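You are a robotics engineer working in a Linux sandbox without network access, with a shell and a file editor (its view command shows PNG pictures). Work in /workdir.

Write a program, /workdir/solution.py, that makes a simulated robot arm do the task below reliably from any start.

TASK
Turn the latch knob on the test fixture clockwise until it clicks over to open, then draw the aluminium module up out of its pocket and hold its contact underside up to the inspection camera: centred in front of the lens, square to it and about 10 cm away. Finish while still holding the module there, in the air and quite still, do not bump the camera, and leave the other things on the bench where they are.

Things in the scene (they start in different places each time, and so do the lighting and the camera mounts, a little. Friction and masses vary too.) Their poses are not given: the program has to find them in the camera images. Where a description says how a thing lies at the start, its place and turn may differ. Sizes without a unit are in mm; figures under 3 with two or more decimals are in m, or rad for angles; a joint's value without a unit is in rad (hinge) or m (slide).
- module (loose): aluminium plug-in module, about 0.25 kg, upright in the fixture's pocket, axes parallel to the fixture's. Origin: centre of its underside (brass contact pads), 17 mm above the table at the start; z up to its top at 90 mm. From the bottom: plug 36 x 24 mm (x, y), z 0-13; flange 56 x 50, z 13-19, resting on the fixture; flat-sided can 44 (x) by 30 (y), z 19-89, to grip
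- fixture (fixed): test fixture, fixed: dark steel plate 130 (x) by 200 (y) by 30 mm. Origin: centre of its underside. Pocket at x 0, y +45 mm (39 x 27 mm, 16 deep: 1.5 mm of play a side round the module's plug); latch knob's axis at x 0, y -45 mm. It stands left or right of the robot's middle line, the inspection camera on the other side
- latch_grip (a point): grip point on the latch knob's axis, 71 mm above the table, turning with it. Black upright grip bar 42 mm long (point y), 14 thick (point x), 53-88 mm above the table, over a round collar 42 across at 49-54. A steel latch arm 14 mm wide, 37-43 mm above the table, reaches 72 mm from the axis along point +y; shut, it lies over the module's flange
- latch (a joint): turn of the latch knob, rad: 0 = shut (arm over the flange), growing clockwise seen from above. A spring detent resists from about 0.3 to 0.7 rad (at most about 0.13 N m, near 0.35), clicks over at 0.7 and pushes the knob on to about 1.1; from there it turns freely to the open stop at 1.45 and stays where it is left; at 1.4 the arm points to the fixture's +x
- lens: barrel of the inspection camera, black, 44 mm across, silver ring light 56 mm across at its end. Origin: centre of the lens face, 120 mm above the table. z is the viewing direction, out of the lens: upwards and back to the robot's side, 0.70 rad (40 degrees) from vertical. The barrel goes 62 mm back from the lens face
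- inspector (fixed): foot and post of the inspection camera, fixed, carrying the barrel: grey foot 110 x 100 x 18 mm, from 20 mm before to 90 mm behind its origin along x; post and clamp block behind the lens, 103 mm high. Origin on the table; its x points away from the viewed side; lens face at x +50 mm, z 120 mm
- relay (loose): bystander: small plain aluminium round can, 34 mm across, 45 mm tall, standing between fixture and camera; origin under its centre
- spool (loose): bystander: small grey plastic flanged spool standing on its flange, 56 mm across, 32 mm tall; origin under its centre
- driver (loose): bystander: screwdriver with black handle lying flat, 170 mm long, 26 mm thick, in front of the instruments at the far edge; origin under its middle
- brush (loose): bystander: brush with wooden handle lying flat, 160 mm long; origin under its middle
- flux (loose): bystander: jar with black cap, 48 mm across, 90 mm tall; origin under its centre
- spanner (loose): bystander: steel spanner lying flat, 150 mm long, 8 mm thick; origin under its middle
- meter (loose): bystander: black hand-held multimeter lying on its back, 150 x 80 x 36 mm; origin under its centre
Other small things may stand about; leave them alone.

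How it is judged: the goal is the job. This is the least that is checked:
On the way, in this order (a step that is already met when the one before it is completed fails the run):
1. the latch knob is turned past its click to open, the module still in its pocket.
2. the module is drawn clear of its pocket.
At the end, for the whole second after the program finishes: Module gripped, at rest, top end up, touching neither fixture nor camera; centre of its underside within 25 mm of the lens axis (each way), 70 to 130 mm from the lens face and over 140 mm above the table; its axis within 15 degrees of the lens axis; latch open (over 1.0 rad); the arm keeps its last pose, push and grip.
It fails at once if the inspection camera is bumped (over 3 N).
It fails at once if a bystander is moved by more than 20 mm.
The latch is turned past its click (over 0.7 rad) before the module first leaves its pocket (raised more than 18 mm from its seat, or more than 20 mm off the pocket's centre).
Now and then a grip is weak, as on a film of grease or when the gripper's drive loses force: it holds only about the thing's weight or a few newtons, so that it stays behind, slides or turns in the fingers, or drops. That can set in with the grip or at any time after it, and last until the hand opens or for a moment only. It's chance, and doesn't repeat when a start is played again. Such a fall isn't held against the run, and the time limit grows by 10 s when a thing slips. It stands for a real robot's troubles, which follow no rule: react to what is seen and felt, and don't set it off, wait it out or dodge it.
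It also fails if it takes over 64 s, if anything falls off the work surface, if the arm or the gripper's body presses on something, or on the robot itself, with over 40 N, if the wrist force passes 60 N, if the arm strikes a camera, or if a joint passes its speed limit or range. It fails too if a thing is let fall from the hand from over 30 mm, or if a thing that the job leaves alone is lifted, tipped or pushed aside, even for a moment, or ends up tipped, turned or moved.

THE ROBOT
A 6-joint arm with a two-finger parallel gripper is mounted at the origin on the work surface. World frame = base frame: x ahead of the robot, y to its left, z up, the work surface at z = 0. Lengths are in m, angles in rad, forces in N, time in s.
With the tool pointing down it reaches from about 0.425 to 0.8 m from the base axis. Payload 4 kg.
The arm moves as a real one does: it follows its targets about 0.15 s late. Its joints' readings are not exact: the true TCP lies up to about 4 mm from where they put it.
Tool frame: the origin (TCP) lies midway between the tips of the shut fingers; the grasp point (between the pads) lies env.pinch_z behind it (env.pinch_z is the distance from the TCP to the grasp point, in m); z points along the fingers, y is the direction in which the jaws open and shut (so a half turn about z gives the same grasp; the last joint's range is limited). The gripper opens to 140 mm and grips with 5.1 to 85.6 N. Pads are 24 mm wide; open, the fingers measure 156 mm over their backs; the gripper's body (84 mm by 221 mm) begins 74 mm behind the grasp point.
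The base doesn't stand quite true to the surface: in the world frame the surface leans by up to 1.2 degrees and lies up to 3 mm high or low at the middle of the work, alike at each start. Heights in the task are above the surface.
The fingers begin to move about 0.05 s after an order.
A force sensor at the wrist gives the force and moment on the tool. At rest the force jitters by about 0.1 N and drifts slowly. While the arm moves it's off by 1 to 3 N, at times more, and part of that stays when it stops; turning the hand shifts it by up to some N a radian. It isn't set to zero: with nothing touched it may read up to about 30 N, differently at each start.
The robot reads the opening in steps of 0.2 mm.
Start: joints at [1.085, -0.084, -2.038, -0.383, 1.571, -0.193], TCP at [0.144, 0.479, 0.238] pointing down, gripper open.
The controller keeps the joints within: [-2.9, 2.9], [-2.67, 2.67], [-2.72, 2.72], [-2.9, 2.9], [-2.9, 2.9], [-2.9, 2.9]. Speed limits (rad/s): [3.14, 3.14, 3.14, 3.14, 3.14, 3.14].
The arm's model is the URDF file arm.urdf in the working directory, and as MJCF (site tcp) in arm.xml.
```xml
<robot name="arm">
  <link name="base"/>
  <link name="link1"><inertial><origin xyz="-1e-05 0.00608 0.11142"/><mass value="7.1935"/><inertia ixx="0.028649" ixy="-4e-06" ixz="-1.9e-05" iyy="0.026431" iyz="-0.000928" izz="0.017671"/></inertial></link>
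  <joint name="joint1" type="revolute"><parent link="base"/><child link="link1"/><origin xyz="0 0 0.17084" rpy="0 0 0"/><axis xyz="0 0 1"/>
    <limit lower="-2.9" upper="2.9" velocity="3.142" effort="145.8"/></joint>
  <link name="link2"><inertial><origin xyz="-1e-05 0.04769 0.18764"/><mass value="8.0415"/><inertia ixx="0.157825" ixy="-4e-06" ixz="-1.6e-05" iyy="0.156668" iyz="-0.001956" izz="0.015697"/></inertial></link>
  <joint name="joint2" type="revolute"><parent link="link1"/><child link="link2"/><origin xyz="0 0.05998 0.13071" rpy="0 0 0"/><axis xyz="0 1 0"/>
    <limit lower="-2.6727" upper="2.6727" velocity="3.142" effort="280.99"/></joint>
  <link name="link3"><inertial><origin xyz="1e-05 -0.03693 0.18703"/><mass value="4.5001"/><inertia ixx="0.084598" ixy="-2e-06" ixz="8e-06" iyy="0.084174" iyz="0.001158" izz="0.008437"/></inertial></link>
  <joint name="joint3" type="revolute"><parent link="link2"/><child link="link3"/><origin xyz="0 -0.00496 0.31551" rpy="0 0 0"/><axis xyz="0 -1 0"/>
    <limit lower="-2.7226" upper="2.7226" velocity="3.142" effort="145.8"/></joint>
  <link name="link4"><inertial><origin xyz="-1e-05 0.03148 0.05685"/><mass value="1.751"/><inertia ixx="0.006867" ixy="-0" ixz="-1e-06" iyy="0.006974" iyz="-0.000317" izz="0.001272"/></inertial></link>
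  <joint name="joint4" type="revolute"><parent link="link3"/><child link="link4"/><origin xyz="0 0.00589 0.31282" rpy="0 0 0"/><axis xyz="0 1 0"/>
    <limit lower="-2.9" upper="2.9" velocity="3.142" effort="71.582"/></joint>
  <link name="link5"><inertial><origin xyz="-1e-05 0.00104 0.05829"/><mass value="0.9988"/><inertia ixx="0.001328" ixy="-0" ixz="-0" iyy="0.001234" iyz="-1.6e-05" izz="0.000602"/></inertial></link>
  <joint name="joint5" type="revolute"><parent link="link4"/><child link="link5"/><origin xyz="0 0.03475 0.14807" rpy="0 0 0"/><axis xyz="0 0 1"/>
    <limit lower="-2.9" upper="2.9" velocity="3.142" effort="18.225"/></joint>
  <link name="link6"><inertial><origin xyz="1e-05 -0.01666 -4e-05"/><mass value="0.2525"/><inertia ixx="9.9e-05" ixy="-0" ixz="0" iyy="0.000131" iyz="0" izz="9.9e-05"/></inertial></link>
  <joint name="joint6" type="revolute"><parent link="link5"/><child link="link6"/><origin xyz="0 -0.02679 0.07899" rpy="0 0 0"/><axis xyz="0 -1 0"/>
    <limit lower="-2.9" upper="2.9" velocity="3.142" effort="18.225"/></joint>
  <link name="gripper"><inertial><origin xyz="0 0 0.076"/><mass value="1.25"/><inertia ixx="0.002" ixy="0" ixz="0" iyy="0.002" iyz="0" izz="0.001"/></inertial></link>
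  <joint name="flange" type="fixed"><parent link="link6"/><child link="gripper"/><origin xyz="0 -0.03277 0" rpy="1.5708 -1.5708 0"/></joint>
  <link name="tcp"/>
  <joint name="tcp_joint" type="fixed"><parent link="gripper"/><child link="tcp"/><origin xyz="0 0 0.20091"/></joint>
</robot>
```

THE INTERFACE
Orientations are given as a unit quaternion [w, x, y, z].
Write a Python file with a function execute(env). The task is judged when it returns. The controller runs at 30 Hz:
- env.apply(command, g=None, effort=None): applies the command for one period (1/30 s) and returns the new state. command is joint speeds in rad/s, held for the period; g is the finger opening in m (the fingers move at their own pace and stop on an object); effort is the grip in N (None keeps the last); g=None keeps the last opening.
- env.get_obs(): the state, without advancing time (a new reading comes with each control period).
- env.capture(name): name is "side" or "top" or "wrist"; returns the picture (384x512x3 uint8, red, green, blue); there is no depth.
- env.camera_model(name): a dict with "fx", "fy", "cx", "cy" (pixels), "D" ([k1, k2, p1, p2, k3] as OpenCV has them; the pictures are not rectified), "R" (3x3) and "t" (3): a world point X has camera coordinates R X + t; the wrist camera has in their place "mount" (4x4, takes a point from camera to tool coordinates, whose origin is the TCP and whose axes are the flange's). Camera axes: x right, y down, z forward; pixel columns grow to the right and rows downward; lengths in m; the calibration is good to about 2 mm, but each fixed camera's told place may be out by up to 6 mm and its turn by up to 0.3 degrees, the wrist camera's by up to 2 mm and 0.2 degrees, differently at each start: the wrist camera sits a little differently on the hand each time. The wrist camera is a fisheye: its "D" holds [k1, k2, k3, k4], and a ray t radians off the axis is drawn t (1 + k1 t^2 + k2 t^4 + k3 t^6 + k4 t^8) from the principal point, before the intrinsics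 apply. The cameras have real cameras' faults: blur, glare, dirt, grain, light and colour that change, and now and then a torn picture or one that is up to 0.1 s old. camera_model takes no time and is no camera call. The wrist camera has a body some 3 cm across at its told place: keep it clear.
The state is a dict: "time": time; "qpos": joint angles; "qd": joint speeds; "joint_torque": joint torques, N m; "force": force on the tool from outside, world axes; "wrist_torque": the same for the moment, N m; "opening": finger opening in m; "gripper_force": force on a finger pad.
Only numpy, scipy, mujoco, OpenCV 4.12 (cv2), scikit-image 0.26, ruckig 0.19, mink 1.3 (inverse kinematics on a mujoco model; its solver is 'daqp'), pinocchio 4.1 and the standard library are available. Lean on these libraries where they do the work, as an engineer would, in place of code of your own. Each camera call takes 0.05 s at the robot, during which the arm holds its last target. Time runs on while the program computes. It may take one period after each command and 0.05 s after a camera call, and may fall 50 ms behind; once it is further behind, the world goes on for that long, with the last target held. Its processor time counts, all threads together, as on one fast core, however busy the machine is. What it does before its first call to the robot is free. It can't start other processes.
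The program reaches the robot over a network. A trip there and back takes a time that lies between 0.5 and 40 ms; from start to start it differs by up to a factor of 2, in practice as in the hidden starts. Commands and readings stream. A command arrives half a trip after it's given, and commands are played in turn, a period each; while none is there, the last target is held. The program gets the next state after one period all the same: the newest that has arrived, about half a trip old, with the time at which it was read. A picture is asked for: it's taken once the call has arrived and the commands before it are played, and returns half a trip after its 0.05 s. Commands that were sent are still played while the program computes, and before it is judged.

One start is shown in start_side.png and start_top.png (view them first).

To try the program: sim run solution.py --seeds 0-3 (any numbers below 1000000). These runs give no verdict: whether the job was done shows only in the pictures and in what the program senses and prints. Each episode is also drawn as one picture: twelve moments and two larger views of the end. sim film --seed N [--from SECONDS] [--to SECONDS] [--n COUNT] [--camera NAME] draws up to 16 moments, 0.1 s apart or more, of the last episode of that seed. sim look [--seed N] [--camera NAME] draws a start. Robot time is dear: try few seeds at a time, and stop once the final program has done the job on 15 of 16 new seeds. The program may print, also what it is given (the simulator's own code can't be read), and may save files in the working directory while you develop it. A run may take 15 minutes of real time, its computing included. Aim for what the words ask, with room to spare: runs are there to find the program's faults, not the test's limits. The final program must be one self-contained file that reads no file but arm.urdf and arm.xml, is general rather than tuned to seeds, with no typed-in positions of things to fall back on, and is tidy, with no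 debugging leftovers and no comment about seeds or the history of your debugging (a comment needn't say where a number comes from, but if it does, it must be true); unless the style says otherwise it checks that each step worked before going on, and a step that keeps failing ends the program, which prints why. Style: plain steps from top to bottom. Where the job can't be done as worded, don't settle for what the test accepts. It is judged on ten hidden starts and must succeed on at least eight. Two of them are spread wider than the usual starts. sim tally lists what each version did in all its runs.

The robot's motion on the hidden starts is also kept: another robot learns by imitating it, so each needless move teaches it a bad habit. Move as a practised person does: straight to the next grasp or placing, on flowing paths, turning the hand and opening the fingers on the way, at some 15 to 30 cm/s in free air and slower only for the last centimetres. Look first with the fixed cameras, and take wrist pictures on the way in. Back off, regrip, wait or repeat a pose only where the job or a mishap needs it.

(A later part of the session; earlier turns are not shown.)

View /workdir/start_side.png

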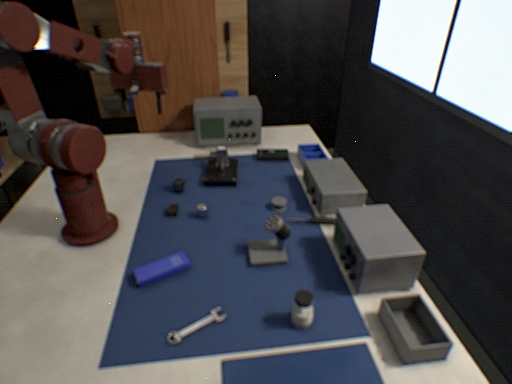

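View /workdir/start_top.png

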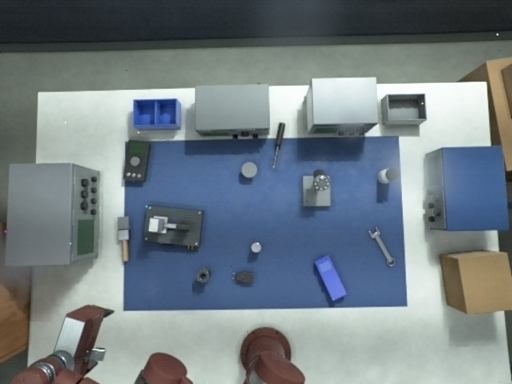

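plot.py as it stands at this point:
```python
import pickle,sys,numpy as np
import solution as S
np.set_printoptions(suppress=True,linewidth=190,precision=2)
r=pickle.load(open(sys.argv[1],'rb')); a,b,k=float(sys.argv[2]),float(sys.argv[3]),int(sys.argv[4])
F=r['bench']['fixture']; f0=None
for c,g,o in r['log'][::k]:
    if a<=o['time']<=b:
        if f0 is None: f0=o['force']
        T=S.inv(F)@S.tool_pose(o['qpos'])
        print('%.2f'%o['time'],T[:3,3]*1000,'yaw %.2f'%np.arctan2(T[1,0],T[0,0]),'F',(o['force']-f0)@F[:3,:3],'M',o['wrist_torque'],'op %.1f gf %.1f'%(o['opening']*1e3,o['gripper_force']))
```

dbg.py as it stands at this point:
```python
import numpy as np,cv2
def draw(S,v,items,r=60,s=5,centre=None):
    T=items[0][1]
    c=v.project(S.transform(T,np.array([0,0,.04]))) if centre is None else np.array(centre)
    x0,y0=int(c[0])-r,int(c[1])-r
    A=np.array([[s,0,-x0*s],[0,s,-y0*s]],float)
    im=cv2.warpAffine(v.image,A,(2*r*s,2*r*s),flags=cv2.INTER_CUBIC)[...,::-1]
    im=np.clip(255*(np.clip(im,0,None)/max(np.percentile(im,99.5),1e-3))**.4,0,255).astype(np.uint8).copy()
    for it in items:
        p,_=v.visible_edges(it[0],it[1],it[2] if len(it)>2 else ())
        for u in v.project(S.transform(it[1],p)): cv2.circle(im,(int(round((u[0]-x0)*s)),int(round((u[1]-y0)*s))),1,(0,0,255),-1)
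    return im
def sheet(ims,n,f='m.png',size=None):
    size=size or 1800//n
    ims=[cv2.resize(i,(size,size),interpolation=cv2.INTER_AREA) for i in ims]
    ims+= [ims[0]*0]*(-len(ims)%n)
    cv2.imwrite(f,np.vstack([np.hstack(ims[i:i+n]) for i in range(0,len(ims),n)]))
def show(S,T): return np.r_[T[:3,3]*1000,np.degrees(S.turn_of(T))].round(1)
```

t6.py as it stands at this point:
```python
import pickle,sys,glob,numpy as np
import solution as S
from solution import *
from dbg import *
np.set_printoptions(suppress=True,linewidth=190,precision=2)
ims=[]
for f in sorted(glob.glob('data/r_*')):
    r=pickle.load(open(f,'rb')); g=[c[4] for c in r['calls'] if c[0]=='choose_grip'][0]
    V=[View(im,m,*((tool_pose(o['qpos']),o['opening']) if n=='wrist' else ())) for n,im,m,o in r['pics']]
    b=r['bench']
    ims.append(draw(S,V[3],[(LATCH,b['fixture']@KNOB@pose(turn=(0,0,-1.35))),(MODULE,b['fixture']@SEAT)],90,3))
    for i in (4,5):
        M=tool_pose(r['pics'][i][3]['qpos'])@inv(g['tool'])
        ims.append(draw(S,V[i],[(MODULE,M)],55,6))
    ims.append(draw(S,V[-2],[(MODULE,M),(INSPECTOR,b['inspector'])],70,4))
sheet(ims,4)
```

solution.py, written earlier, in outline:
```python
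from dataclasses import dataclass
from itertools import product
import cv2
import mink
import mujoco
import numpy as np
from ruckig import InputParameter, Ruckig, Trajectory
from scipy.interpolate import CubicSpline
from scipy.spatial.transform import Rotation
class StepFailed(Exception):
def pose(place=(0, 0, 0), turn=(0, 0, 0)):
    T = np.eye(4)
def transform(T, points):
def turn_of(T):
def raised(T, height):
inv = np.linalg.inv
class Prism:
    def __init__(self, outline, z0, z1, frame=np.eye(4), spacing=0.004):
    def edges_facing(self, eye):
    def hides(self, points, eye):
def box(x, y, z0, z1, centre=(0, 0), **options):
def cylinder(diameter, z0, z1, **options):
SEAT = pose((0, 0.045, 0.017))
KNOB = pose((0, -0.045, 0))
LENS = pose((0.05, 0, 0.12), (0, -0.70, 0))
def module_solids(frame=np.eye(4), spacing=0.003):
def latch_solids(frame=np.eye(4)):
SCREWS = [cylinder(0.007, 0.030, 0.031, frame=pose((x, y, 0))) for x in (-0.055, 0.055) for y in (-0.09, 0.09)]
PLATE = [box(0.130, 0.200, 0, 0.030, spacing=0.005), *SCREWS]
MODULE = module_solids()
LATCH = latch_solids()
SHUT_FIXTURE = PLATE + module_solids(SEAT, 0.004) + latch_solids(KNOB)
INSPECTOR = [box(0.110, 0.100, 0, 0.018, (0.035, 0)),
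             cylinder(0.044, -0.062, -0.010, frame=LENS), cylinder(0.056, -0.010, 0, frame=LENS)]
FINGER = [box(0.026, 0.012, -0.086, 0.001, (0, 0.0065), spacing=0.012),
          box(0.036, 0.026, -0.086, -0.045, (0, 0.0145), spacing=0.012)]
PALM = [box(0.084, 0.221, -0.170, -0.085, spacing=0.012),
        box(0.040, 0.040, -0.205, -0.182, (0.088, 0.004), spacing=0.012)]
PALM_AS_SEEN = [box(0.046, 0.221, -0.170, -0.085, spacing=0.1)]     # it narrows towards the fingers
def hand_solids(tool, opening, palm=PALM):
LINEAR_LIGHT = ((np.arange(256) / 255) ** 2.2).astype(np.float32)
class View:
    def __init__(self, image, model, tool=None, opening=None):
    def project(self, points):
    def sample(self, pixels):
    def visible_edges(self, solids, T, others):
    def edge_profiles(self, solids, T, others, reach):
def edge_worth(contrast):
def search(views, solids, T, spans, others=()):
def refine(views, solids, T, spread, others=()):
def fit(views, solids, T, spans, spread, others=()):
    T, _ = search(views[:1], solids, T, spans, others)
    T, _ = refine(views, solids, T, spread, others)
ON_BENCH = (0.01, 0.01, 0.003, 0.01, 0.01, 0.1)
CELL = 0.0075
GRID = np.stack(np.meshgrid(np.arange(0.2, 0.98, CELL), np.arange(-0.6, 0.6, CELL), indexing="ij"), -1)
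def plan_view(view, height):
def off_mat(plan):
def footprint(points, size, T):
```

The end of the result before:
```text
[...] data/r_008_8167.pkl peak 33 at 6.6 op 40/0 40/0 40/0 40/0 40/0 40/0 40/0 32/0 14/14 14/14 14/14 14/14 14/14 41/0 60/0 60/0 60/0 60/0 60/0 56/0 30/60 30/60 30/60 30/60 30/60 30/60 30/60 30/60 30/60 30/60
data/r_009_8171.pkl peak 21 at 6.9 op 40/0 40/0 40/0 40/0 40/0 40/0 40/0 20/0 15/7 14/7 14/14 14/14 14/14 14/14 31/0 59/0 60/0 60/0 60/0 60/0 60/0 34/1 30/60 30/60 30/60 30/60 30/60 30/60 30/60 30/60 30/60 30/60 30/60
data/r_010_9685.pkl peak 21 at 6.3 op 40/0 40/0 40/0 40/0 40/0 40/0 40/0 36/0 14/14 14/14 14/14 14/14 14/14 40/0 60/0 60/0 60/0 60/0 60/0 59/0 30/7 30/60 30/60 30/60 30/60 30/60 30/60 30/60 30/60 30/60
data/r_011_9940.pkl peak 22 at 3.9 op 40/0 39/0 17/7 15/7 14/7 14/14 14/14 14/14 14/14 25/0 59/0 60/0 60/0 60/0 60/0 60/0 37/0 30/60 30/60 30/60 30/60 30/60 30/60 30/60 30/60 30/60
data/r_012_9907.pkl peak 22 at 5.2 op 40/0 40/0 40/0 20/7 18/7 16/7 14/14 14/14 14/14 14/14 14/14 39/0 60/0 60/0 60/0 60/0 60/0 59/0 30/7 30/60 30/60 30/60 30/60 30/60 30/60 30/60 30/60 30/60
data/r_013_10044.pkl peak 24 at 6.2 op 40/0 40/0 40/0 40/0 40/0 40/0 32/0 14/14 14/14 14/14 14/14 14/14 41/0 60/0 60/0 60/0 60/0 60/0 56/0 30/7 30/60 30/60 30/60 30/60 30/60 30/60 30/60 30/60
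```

```bash
cd /workdir; python plot.py data/r_008* 5.2 7.3 2;  python plot.py data/r_012* 3.9 6.5 2; cat > t6.py <<'E'
import pickle,sys,glob,numpy as np
import solution as S
from solution import *
from dbg import *
ims=[]
for f in sys.argv[1:]:
    r=pickle.load(open(f,'rb')); g=[c[4] for c in r['calls'] if c[0]=='choose_grip'][-1]
    V=[View(im,m,*((tool_pose(o['qpos']),o['opening']) if n=='wrist' else ())) for n,im,m,o in r['pics'][-3:]]
    b=r['bench']
    M=tool_pose(r['pics'][-1][3]['qpos'])@inv(g['tool'])
    ims.append(draw(S,V[2],[(MODULE,M),(INSPECTOR,b['inspector'],[(MODULE,M)])],60,6))
    ims.append(draw(S,V[1],[(MODULE,M),(INSPECTOR,b['inspector'])],70,4))
sheet(ims,4)
E
python t6.py $(ls data/r_* | tail -8)
```

View /workdir/m.png

```text
5.22 [  0.07 -45.29  81.49] yaw 1.57 F [0. 0. 0.] M [-0.46 -0.18  0.45] op 39.9 gf 0.0
5.28 [ -0.47 -45.62  73.37] yaw 1.57 F [-0.37 -0.53 -0.62] M [-0.47 -0.18  0.44] op 39.9 gf 0.0
5.35 [ -0.73 -45.91  68.16] yaw 1.57 F [ 0.24 -0.04 -1.12] M [-0.46 -0.18  0.45] op 39.9 gf 0.0
5.42 [ -0.42 -46.31  66.2 ] yaw 1.57 F [ 0.41  0.29 -0.77] M [-0.46 -0.18  0.45] op 39.9 gf 0.0
5.48 [  0.13 -46.77  66.26] yaw 1.57 F [0.47 0.44 0.44] M [-0.46 -0.19  0.45] op 36.2 gf 0.0
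5.55 [  0.4  -46.96  66.48] yaw 1.57 F [0.03 0.23 0.44] M [-0.47 -0.2   0.45] op 27.8 gf 0.0
5.62 [  0.39 -46.99  66.37] yaw 1.57 F [-0.02  0.21  0.39] M [-0.46 -0.2   0.45] op 19.7 gf 0.0
5.68 [  0.75 -46.88  66.37] yaw 1.57 F [ 7.56 -2.95 -4.61] M [-1.13 -1.93  0.41] op 14.3 gf 3.5
5.75 [  0.93 -46.91  66.35] yaw 1.57 F [ 5.05 -2.41 -2.57] M [-0.91 -1.41  0.44] op 14.1 gf 13.9
5.82 [  0.95 -46.92  66.35] yaw 1.57 F [ 3.96 -1.35 -0.57] M [-0.67 -1.29  0.43] op 14.1 gf 13.9
5.88 [  0.95 -46.91  66.34] yaw 1.57 F [ 3.97 -1.35 -0.98] M [-0.77 -1.19  0.44] op 14.1 gf 13.9
5.95 [  0.91 -46.92  66.33] yaw 1.55 F [ 3.3  -0.55 -0.06] M [-0.54 -0.96  0.46] op 14.1 gf 13.9
6.02 [  0.82 -46.93  66.3 ] yaw 1.51 F [1.2  0.81 1.66] M [-0.43 -0.53  0.47] op 14.1 gf 13.9
6.08 [  0.7  -46.95  66.31] yaw 1.44 F [-2.01  2.44  4.11] M [-0.    0.2   0.45] op 14.1 gf 13.9
6.15 [  0.51 -46.97  66.28] yaw 1.35 F [-5.63  2.85  6.45] M [0.38 1.09 0.43] op 14.1 gf 13.9
6.22 [  0.32 -46.97  66.27] yaw 1.25 F [-9.64  5.4   8.75] M [0.8  1.96 0.54] op 14.1 gf 14.0
6.28 [  0.11 -46.9   66.27] yaw 1.14 F [-13.27   7.8   13.22] M [1.38 3.09 0.5 ] op 13.9 gf 13.9
6.35 [ -0.12 -46.8   66.25] yaw 1.03 F [-16.87  12.07  16.61] M [1.9  4.05 0.45] op 13.9 gf 14.0
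6.42 [ -0.35 -46.59  66.26] yaw 0.92 F [-19.32  12.99  18.09] M [2.14 4.52 0.35] op 13.9 gf 14.0
6.48 [ -0.63 -46.38  66.23] yaw 0.80 F [-20.41  14.01  19.95] M [2.29 4.82 0.26] op 13.9 gf 14.0
6.55 [ -0.86 -46.1   66.25] yaw 0.69 F [-21.65  14.86  18.82] M [2.34 4.92 0.15] op 13.9 gf 14.0
6.62 [ -1.11 -45.81  66.21] yaw 0.58 F [-20.78  15.48  18.94] M [2.39 4.88 0.06] op 13.9 gf 14.0
6.68 [ -1.29 -45.52  66.21] yaw 0.47 F [-18.84  13.81  18.02] M [ 2.37  4.78 -0.01] op 13.9 gf 14.0
6.75 [ -1.46 -45.21  66.21] yaw 0.38 F [-18.26  14.78  16.79] M [2.28 4.39 0.02] op 13.9 gf 14.0
6.82 [ -1.56 -44.97  66.24] yaw 0.31 F [-15.68  12.84  14.76] M [ 2.02  3.79 -0.02] op 13.9 gf 14.0
6.88 [ -1.66 -44.8   66.23] yaw 0.26 F [-12.79  11.32  12.28] M [ 1.62  3.1  -0.06] op 13.9 gf 14.0
6.95 [ -1.72 -44.7   66.27] yaw 0.24 F [-9.92  9.29  9.38] M [ 1.18  2.34 -0.06] op 13.9 gf 14.0
7.02 [ -1.81 -44.66  66.26] yaw 0.23 F [-7.53  7.61  7.27] M [ 0.86  1.77 -0.07] op 13.9 gf 14.0
7.08 [ -1.86 -44.62  66.28] yaw 0.22 F [-5.9   6.09  5.38] M [ 0.59  1.36 -0.08] op 13.9 gf 14.0
7.15 [ -1.93 -45.12  66.21] yaw 0.22 F [ 1.9   0.8  -0.51] M [-0.5   0.05 -0.08] op 18.9 gf 0.0
7.22 [ -2.13 -45.9   66.57] yaw 0.22 F [ 0.45 -0.41  0.01] M [-0.63  0.14 -0.1 ] op 31.0 gf 0.0
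3.93 [  2.63 -44.04  78.94] yaw 1.58 F [0. 0. 0.] M [-0.17  0.07 -0.18] op 39.9 gf 0.0
4.00 [  1.25 -44.99  71.31] yaw 1.57 F [ 1.21 -0.3  -0.82] M [-0.17  0.07 -0.18] op 39.9 gf 0.0
4.07 [  0.46 -45.63  66.6 ] yaw 1.57 F [ 0.29 -0.1  -1.48] M [-0.17  0.08 -0.19] op 39.9 gf 0.0
4.13 [  0.7  -45.8   65.07] yaw 1.57 F [ 0.64  0.31 -0.88] M [-0.16  0.07 -0.19] op 39.1 gf 0.0
4.20 [  1.36 -45.76  65.21] yaw 1.57 F [ 0.47  0.76 -0.41] M [-0.16  0.05 -0.18] op 32.1 gf 0.0
4.27 [  1.66 -45.73  65.41] yaw 1.57 F [1.08 0.6  0.32] M [-0.16  0.06 -0.18] op 23.2 gf 0.0
4.33 [  0.83 -45.59  65.22] yaw 1.57 F [-14.42  -2.55  13.41] M [-0.04  3.62 -0.16] op 19.3 gf 7.1
4.40 [  0.42 -45.52  64.67] yaw 1.57 F [-13.54  -0.81  12.47] M [ 0.48  3.4  -0.17] op 18.4 gf 7.1
4.47 [  0.33 -45.47  64.67] yaw 1.57 F [-13.38  -1.82  12.75] M [ 0.17  3.42 -0.16] op 18.2 gf 7.1
4.53 [  0.36 -45.5   64.68] yaw 1.57 F [-12.94  -0.65  12.74] M [ 0.36  3.33 -0.16] op 18.2 gf 7.0
4.60 [  0.18 -45.47  64.66] yaw 1.57 F [-13.1   -1.15  12.61] M [ 0.21  3.39 -0.15] op 18.0 gf 7.0
4.67 [  0.04 -45.51  64.69] yaw 1.57 F [-13.    -0.95  11.93] M [ 0.38  3.32 -0.17] op 17.6 gf 7.0
4.73 [ -0.21 -45.47  64.68] yaw 1.57 F [-13.23  -1.29  11.69] M [ 0.28  3.34 -0.16] op 17.1 gf 7.0
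4.80 [ -0.37 -45.49  64.69] yaw 1.57 F [-13.23  -0.61  11.28] M [ 0.4   3.3  -0.17] op 16.9 gf 7.0
4.87 [ -0.57 -45.48  64.7 ] yaw 1.57 F [-13.25  -0.36  10.7 ] M [ 0.33  3.33 -0.16] op 16.5 gf 7.0
4.93 [ -0.75 -45.5   64.7 ] yaw 1.57 F [-13.15  -0.31  10.56] M [ 0.41  3.28 -0.16] op 16.1 gf 7.0
5.00 [ -0.96 -45.5   64.69] yaw 1.57 F [-13.15  -0.34  10.19] M [ 0.4   3.29 -0.17] op 15.6 gf 7.0
5.07 [ -1.13 -45.51  64.7 ] yaw 1.57 F [-13.52  -0.36   9.45] M [ 0.42  3.27 -0.17] op 15.4 gf 7.0
5.13 [ -1.33 -45.49  64.71] yaw 1.57 F [-12.93  -0.22   9.67] M [ 0.42  3.27 -0.17] op 15.0 gf 7.0
5.20 [ -1.71 -45.46  64.69] yaw 1.57 F [-16.58  -1.07  13.78] M [ 0.37  4.27 -0.16] op 13.9 gf 14.0
5.27 [ -1.79 -45.5   64.71] yaw 1.57 F [-13.9    0.09   9.45] M [ 0.5   3.42 -0.16] op 13.9 gf 14.0
5.33 [ -1.86 -45.5   64.72] yaw 1.56 F [-10.71  -0.16   6.73] M [ 0.37  2.62 -0.17] op 13.9 gf 14.0
5.40 [ -1.9  -45.51  64.73] yaw 1.53 F [-8.47  0.15  4.35] M [ 0.41  2.02 -0.17] op 13.9 gf 14.0
5.47 [ -1.91 -45.53  64.75] yaw 1.48 F [-6.76  2.46  2.35] M [ 0.38  1.52 -0.2 ] op 13.9 gf 14.0
5.53 [ -1.91 -45.52  64.78] yaw 1.40 F [-4.32  1.4   1.52] M [ 0.32  1.03 -0.24] op 13.9 gf 14.0
5.60 [ -1.9  -45.55  64.77] yaw 1.30 F [-3.17  2.62 -0.11] M [ 0.35  0.72 -0.29] op 13.9 gf 14.0
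5.67 [ -1.88 -45.57  64.8 ] yaw 1.19 F [-1.96  1.9  -1.97] M [ 0.26  0.5  -0.21] op 13.9 gf 14.0
5.73 [ -1.87 -45.59  64.79] yaw 1.08 F [-0.86  1.81 -2.58] M [ 0.3   0.38 -0.29] op 13.9 gf 14.0
5.80 [ -1.84 -45.61  64.79] yaw 0.97 F [-0.83  3.06 -2.27] M [ 0.24  0.2  -0.37] op 13.9 gf 14.0
5.87 [ -1.82 -45.65  64.79] yaw 0.86 F [-0.54  2.87 -2.39] M [ 0.24  0.12 -0.44] op 13.9 gf 14.0
5.93 [ -1.8  -45.68  64.79] yaw 0.75 F [ 0.71  3.09 -2.07] M [ 0.22 -0.01 -0.53] op 13.9 gf 14.0
6.00 [ -1.77 -45.72  64.81] yaw 0.63 F [ 0.72  3.27 -2.68] M [ 0.19 -0.09 -0.59] op 13.9 gf 14.0
6.07 [ -1.77 -45.75  64.8 ] yaw 0.52 F [ 1.46  2.83 -3.42] M [ 0.17 -0.13 -0.63] op 13.9 gf 14.0
6.13 [ -1.77 -45.79  64.79] yaw 0.42 F [ 2.2   2.55 -4.18] M [ 0.19 -0.13 -0.54] op 13.9 gf 14.0
6.20 [ -1.75 -45.79  64.8 ] yaw 0.34 F [ 0.95  2.81 -3.12] M [ 0.2  -0.09 -0.55] op 13.9 gf 14.0
6.27 [ -1.75 -45.82  64.8 ] yaw 0.28 F [ 1.41  2.72 -3.23] M [ 0.18 -0.07 -0.55] op 13.9 gf 14.0
6.33 [ -1.74 -45.84  64.8 ] yaw 0.25 F [ 0.75  2.06 -3.28] M [ 0.19 -0.07 -0.55] op 13.9 gf 14.0
6.40 [ -1.74 -45.82  64.8 ] yaw 0.23 F [ 1.27  2.23 -3.15] M [ 0.18 -0.08 -0.56] op 13.9 gf 14.0
6.47 [ -1.77 -45.83  64.81] yaw 0.23 F [ 1.46  2.23 -4.33] M [ 0.19 -0.19 -0.54] op 13.9 gf 14.0
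```

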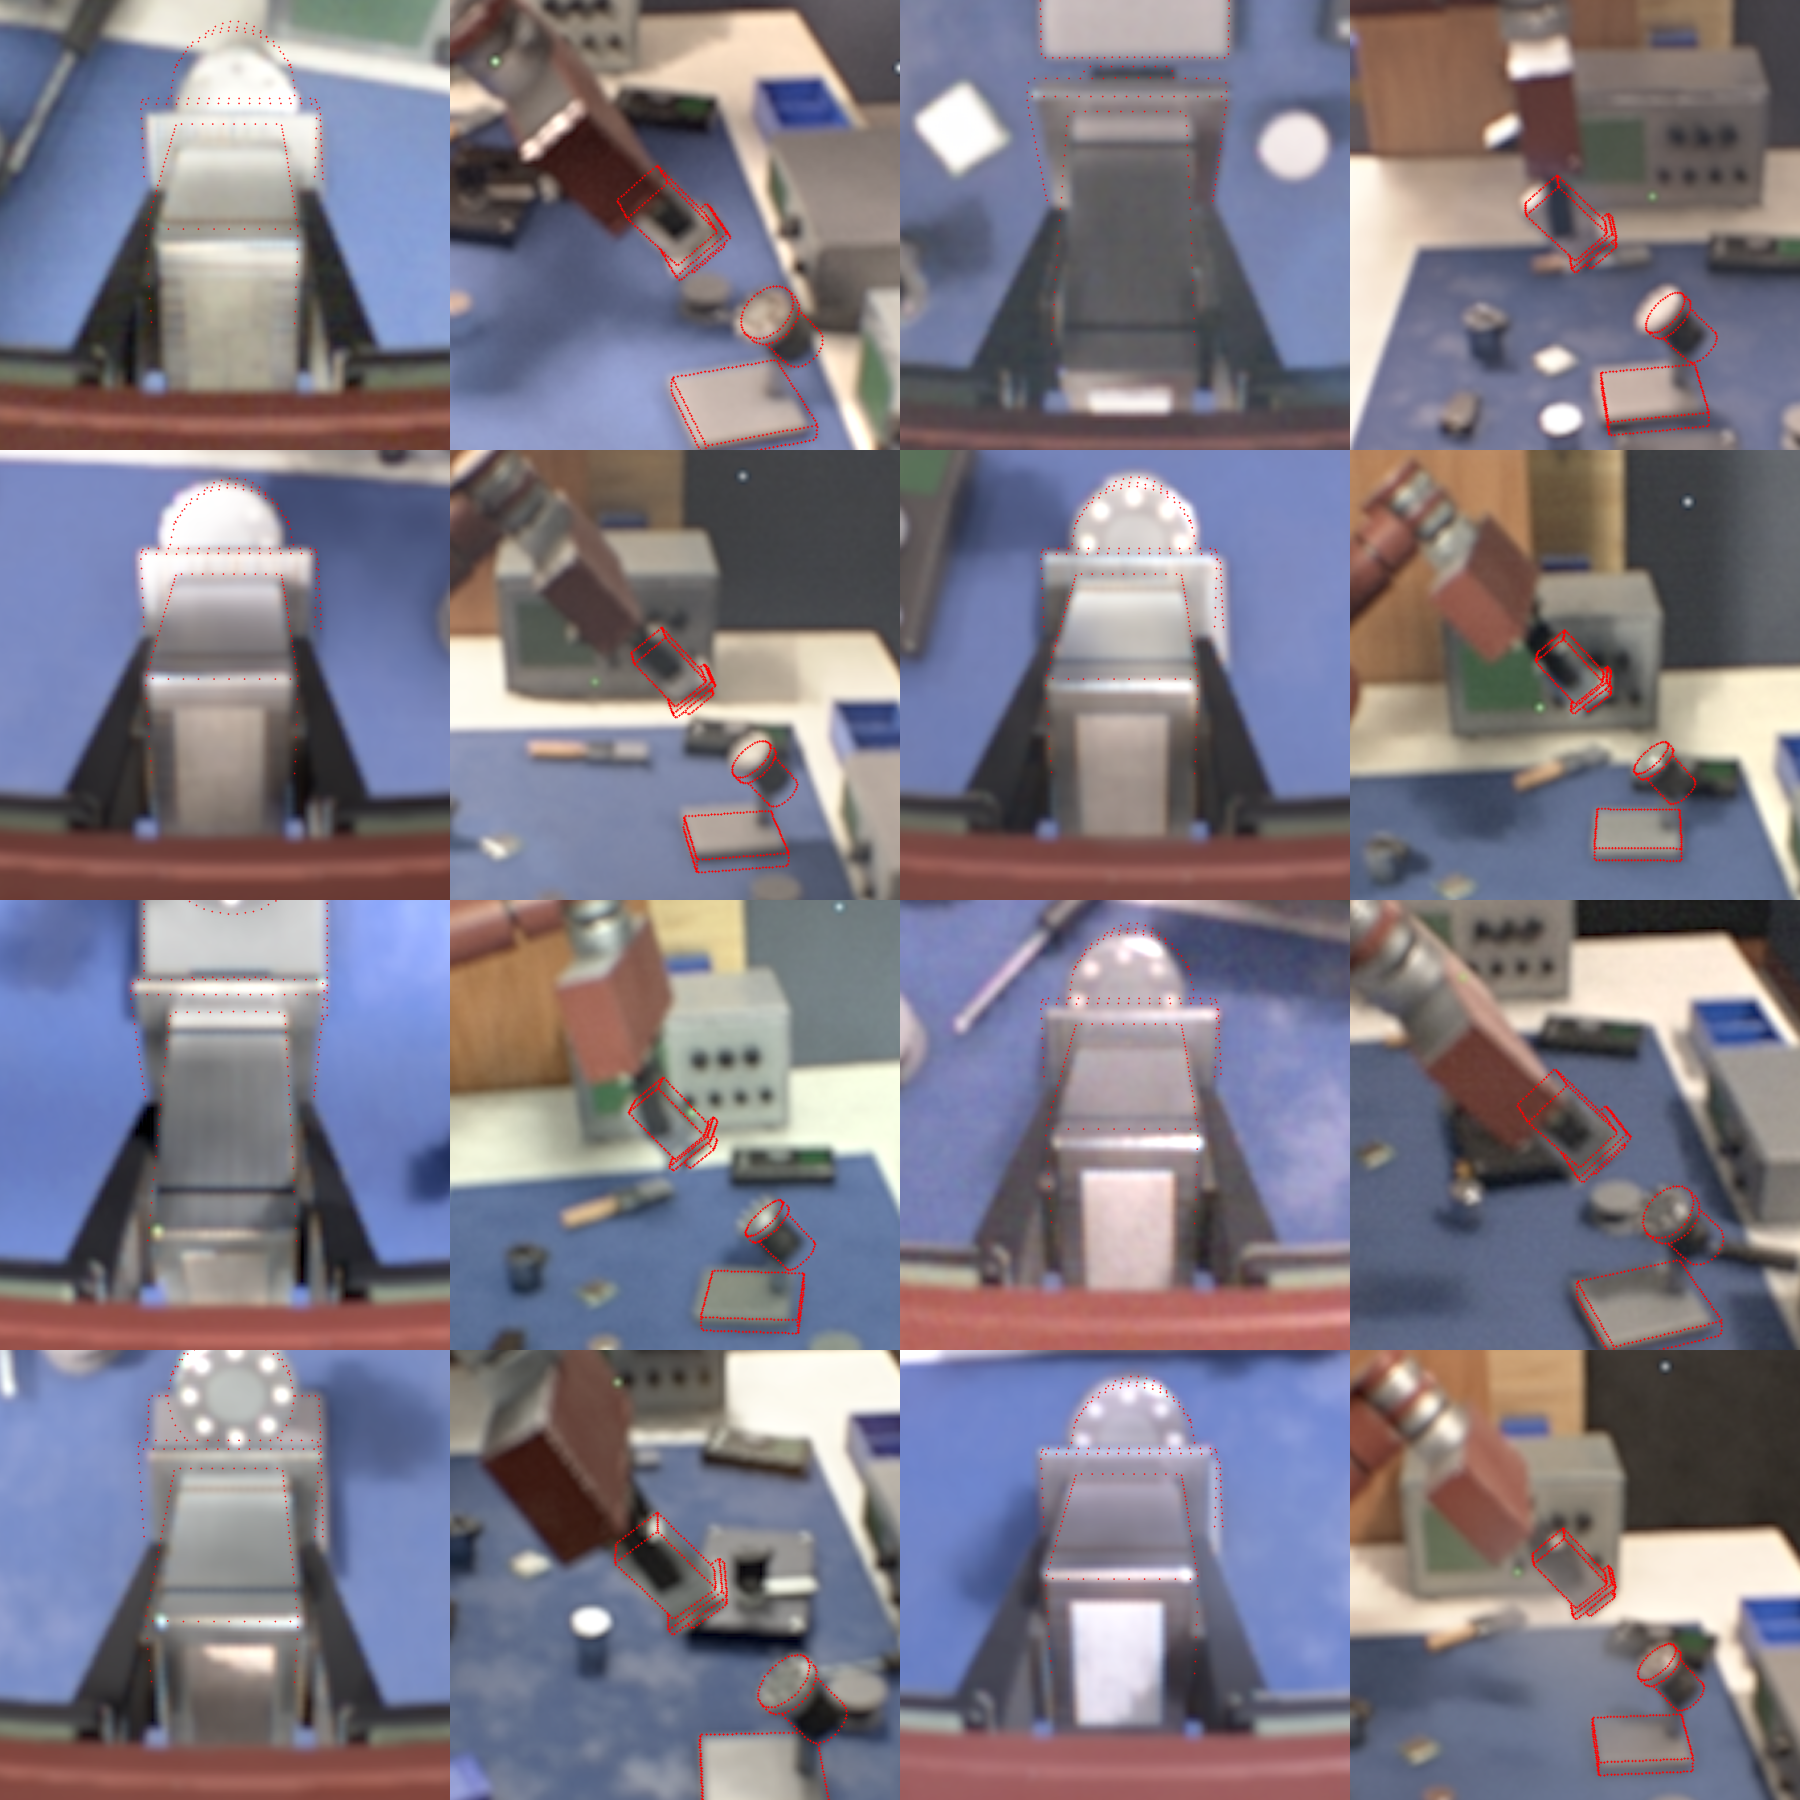

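```bash
cd /workdir; cat > t7.py <<'E'
import pickle,sys,glob,numpy as np
import solution as S
from solution import *
np.set_printoptions(suppress=True,linewidth=190,precision=1)
ims=[]
for f in sorted(glob.glob('data/r_*')):
    r=pickle.load(open(f,'rb')); n,im,m,o=r['pics'][2]; v=View(im,m,tool_pose(o['qpos']),o['opening'])
    M,_=refine([v],MODULE,r['bench']['fixture']@SEAT,[.002,.002,.001,.002,.002,.02])
    g=np.arange(-30,30.1,.2)*1e-3;X,Y=np.meshgrid(g,g)
    p=v.sample(v.project(transform(M,np.stack([X,Y,0*X+.09],-1)))); ims.append((255*(p/p.max())**.8).astype(np.uint8)[...,::-1])
cv2.imwrite('m.png',np.vstack([np.hstack(ims[:5]),np.hstack(ims[5:10])]))
E
python t7.py
```

View /workdir/m.png

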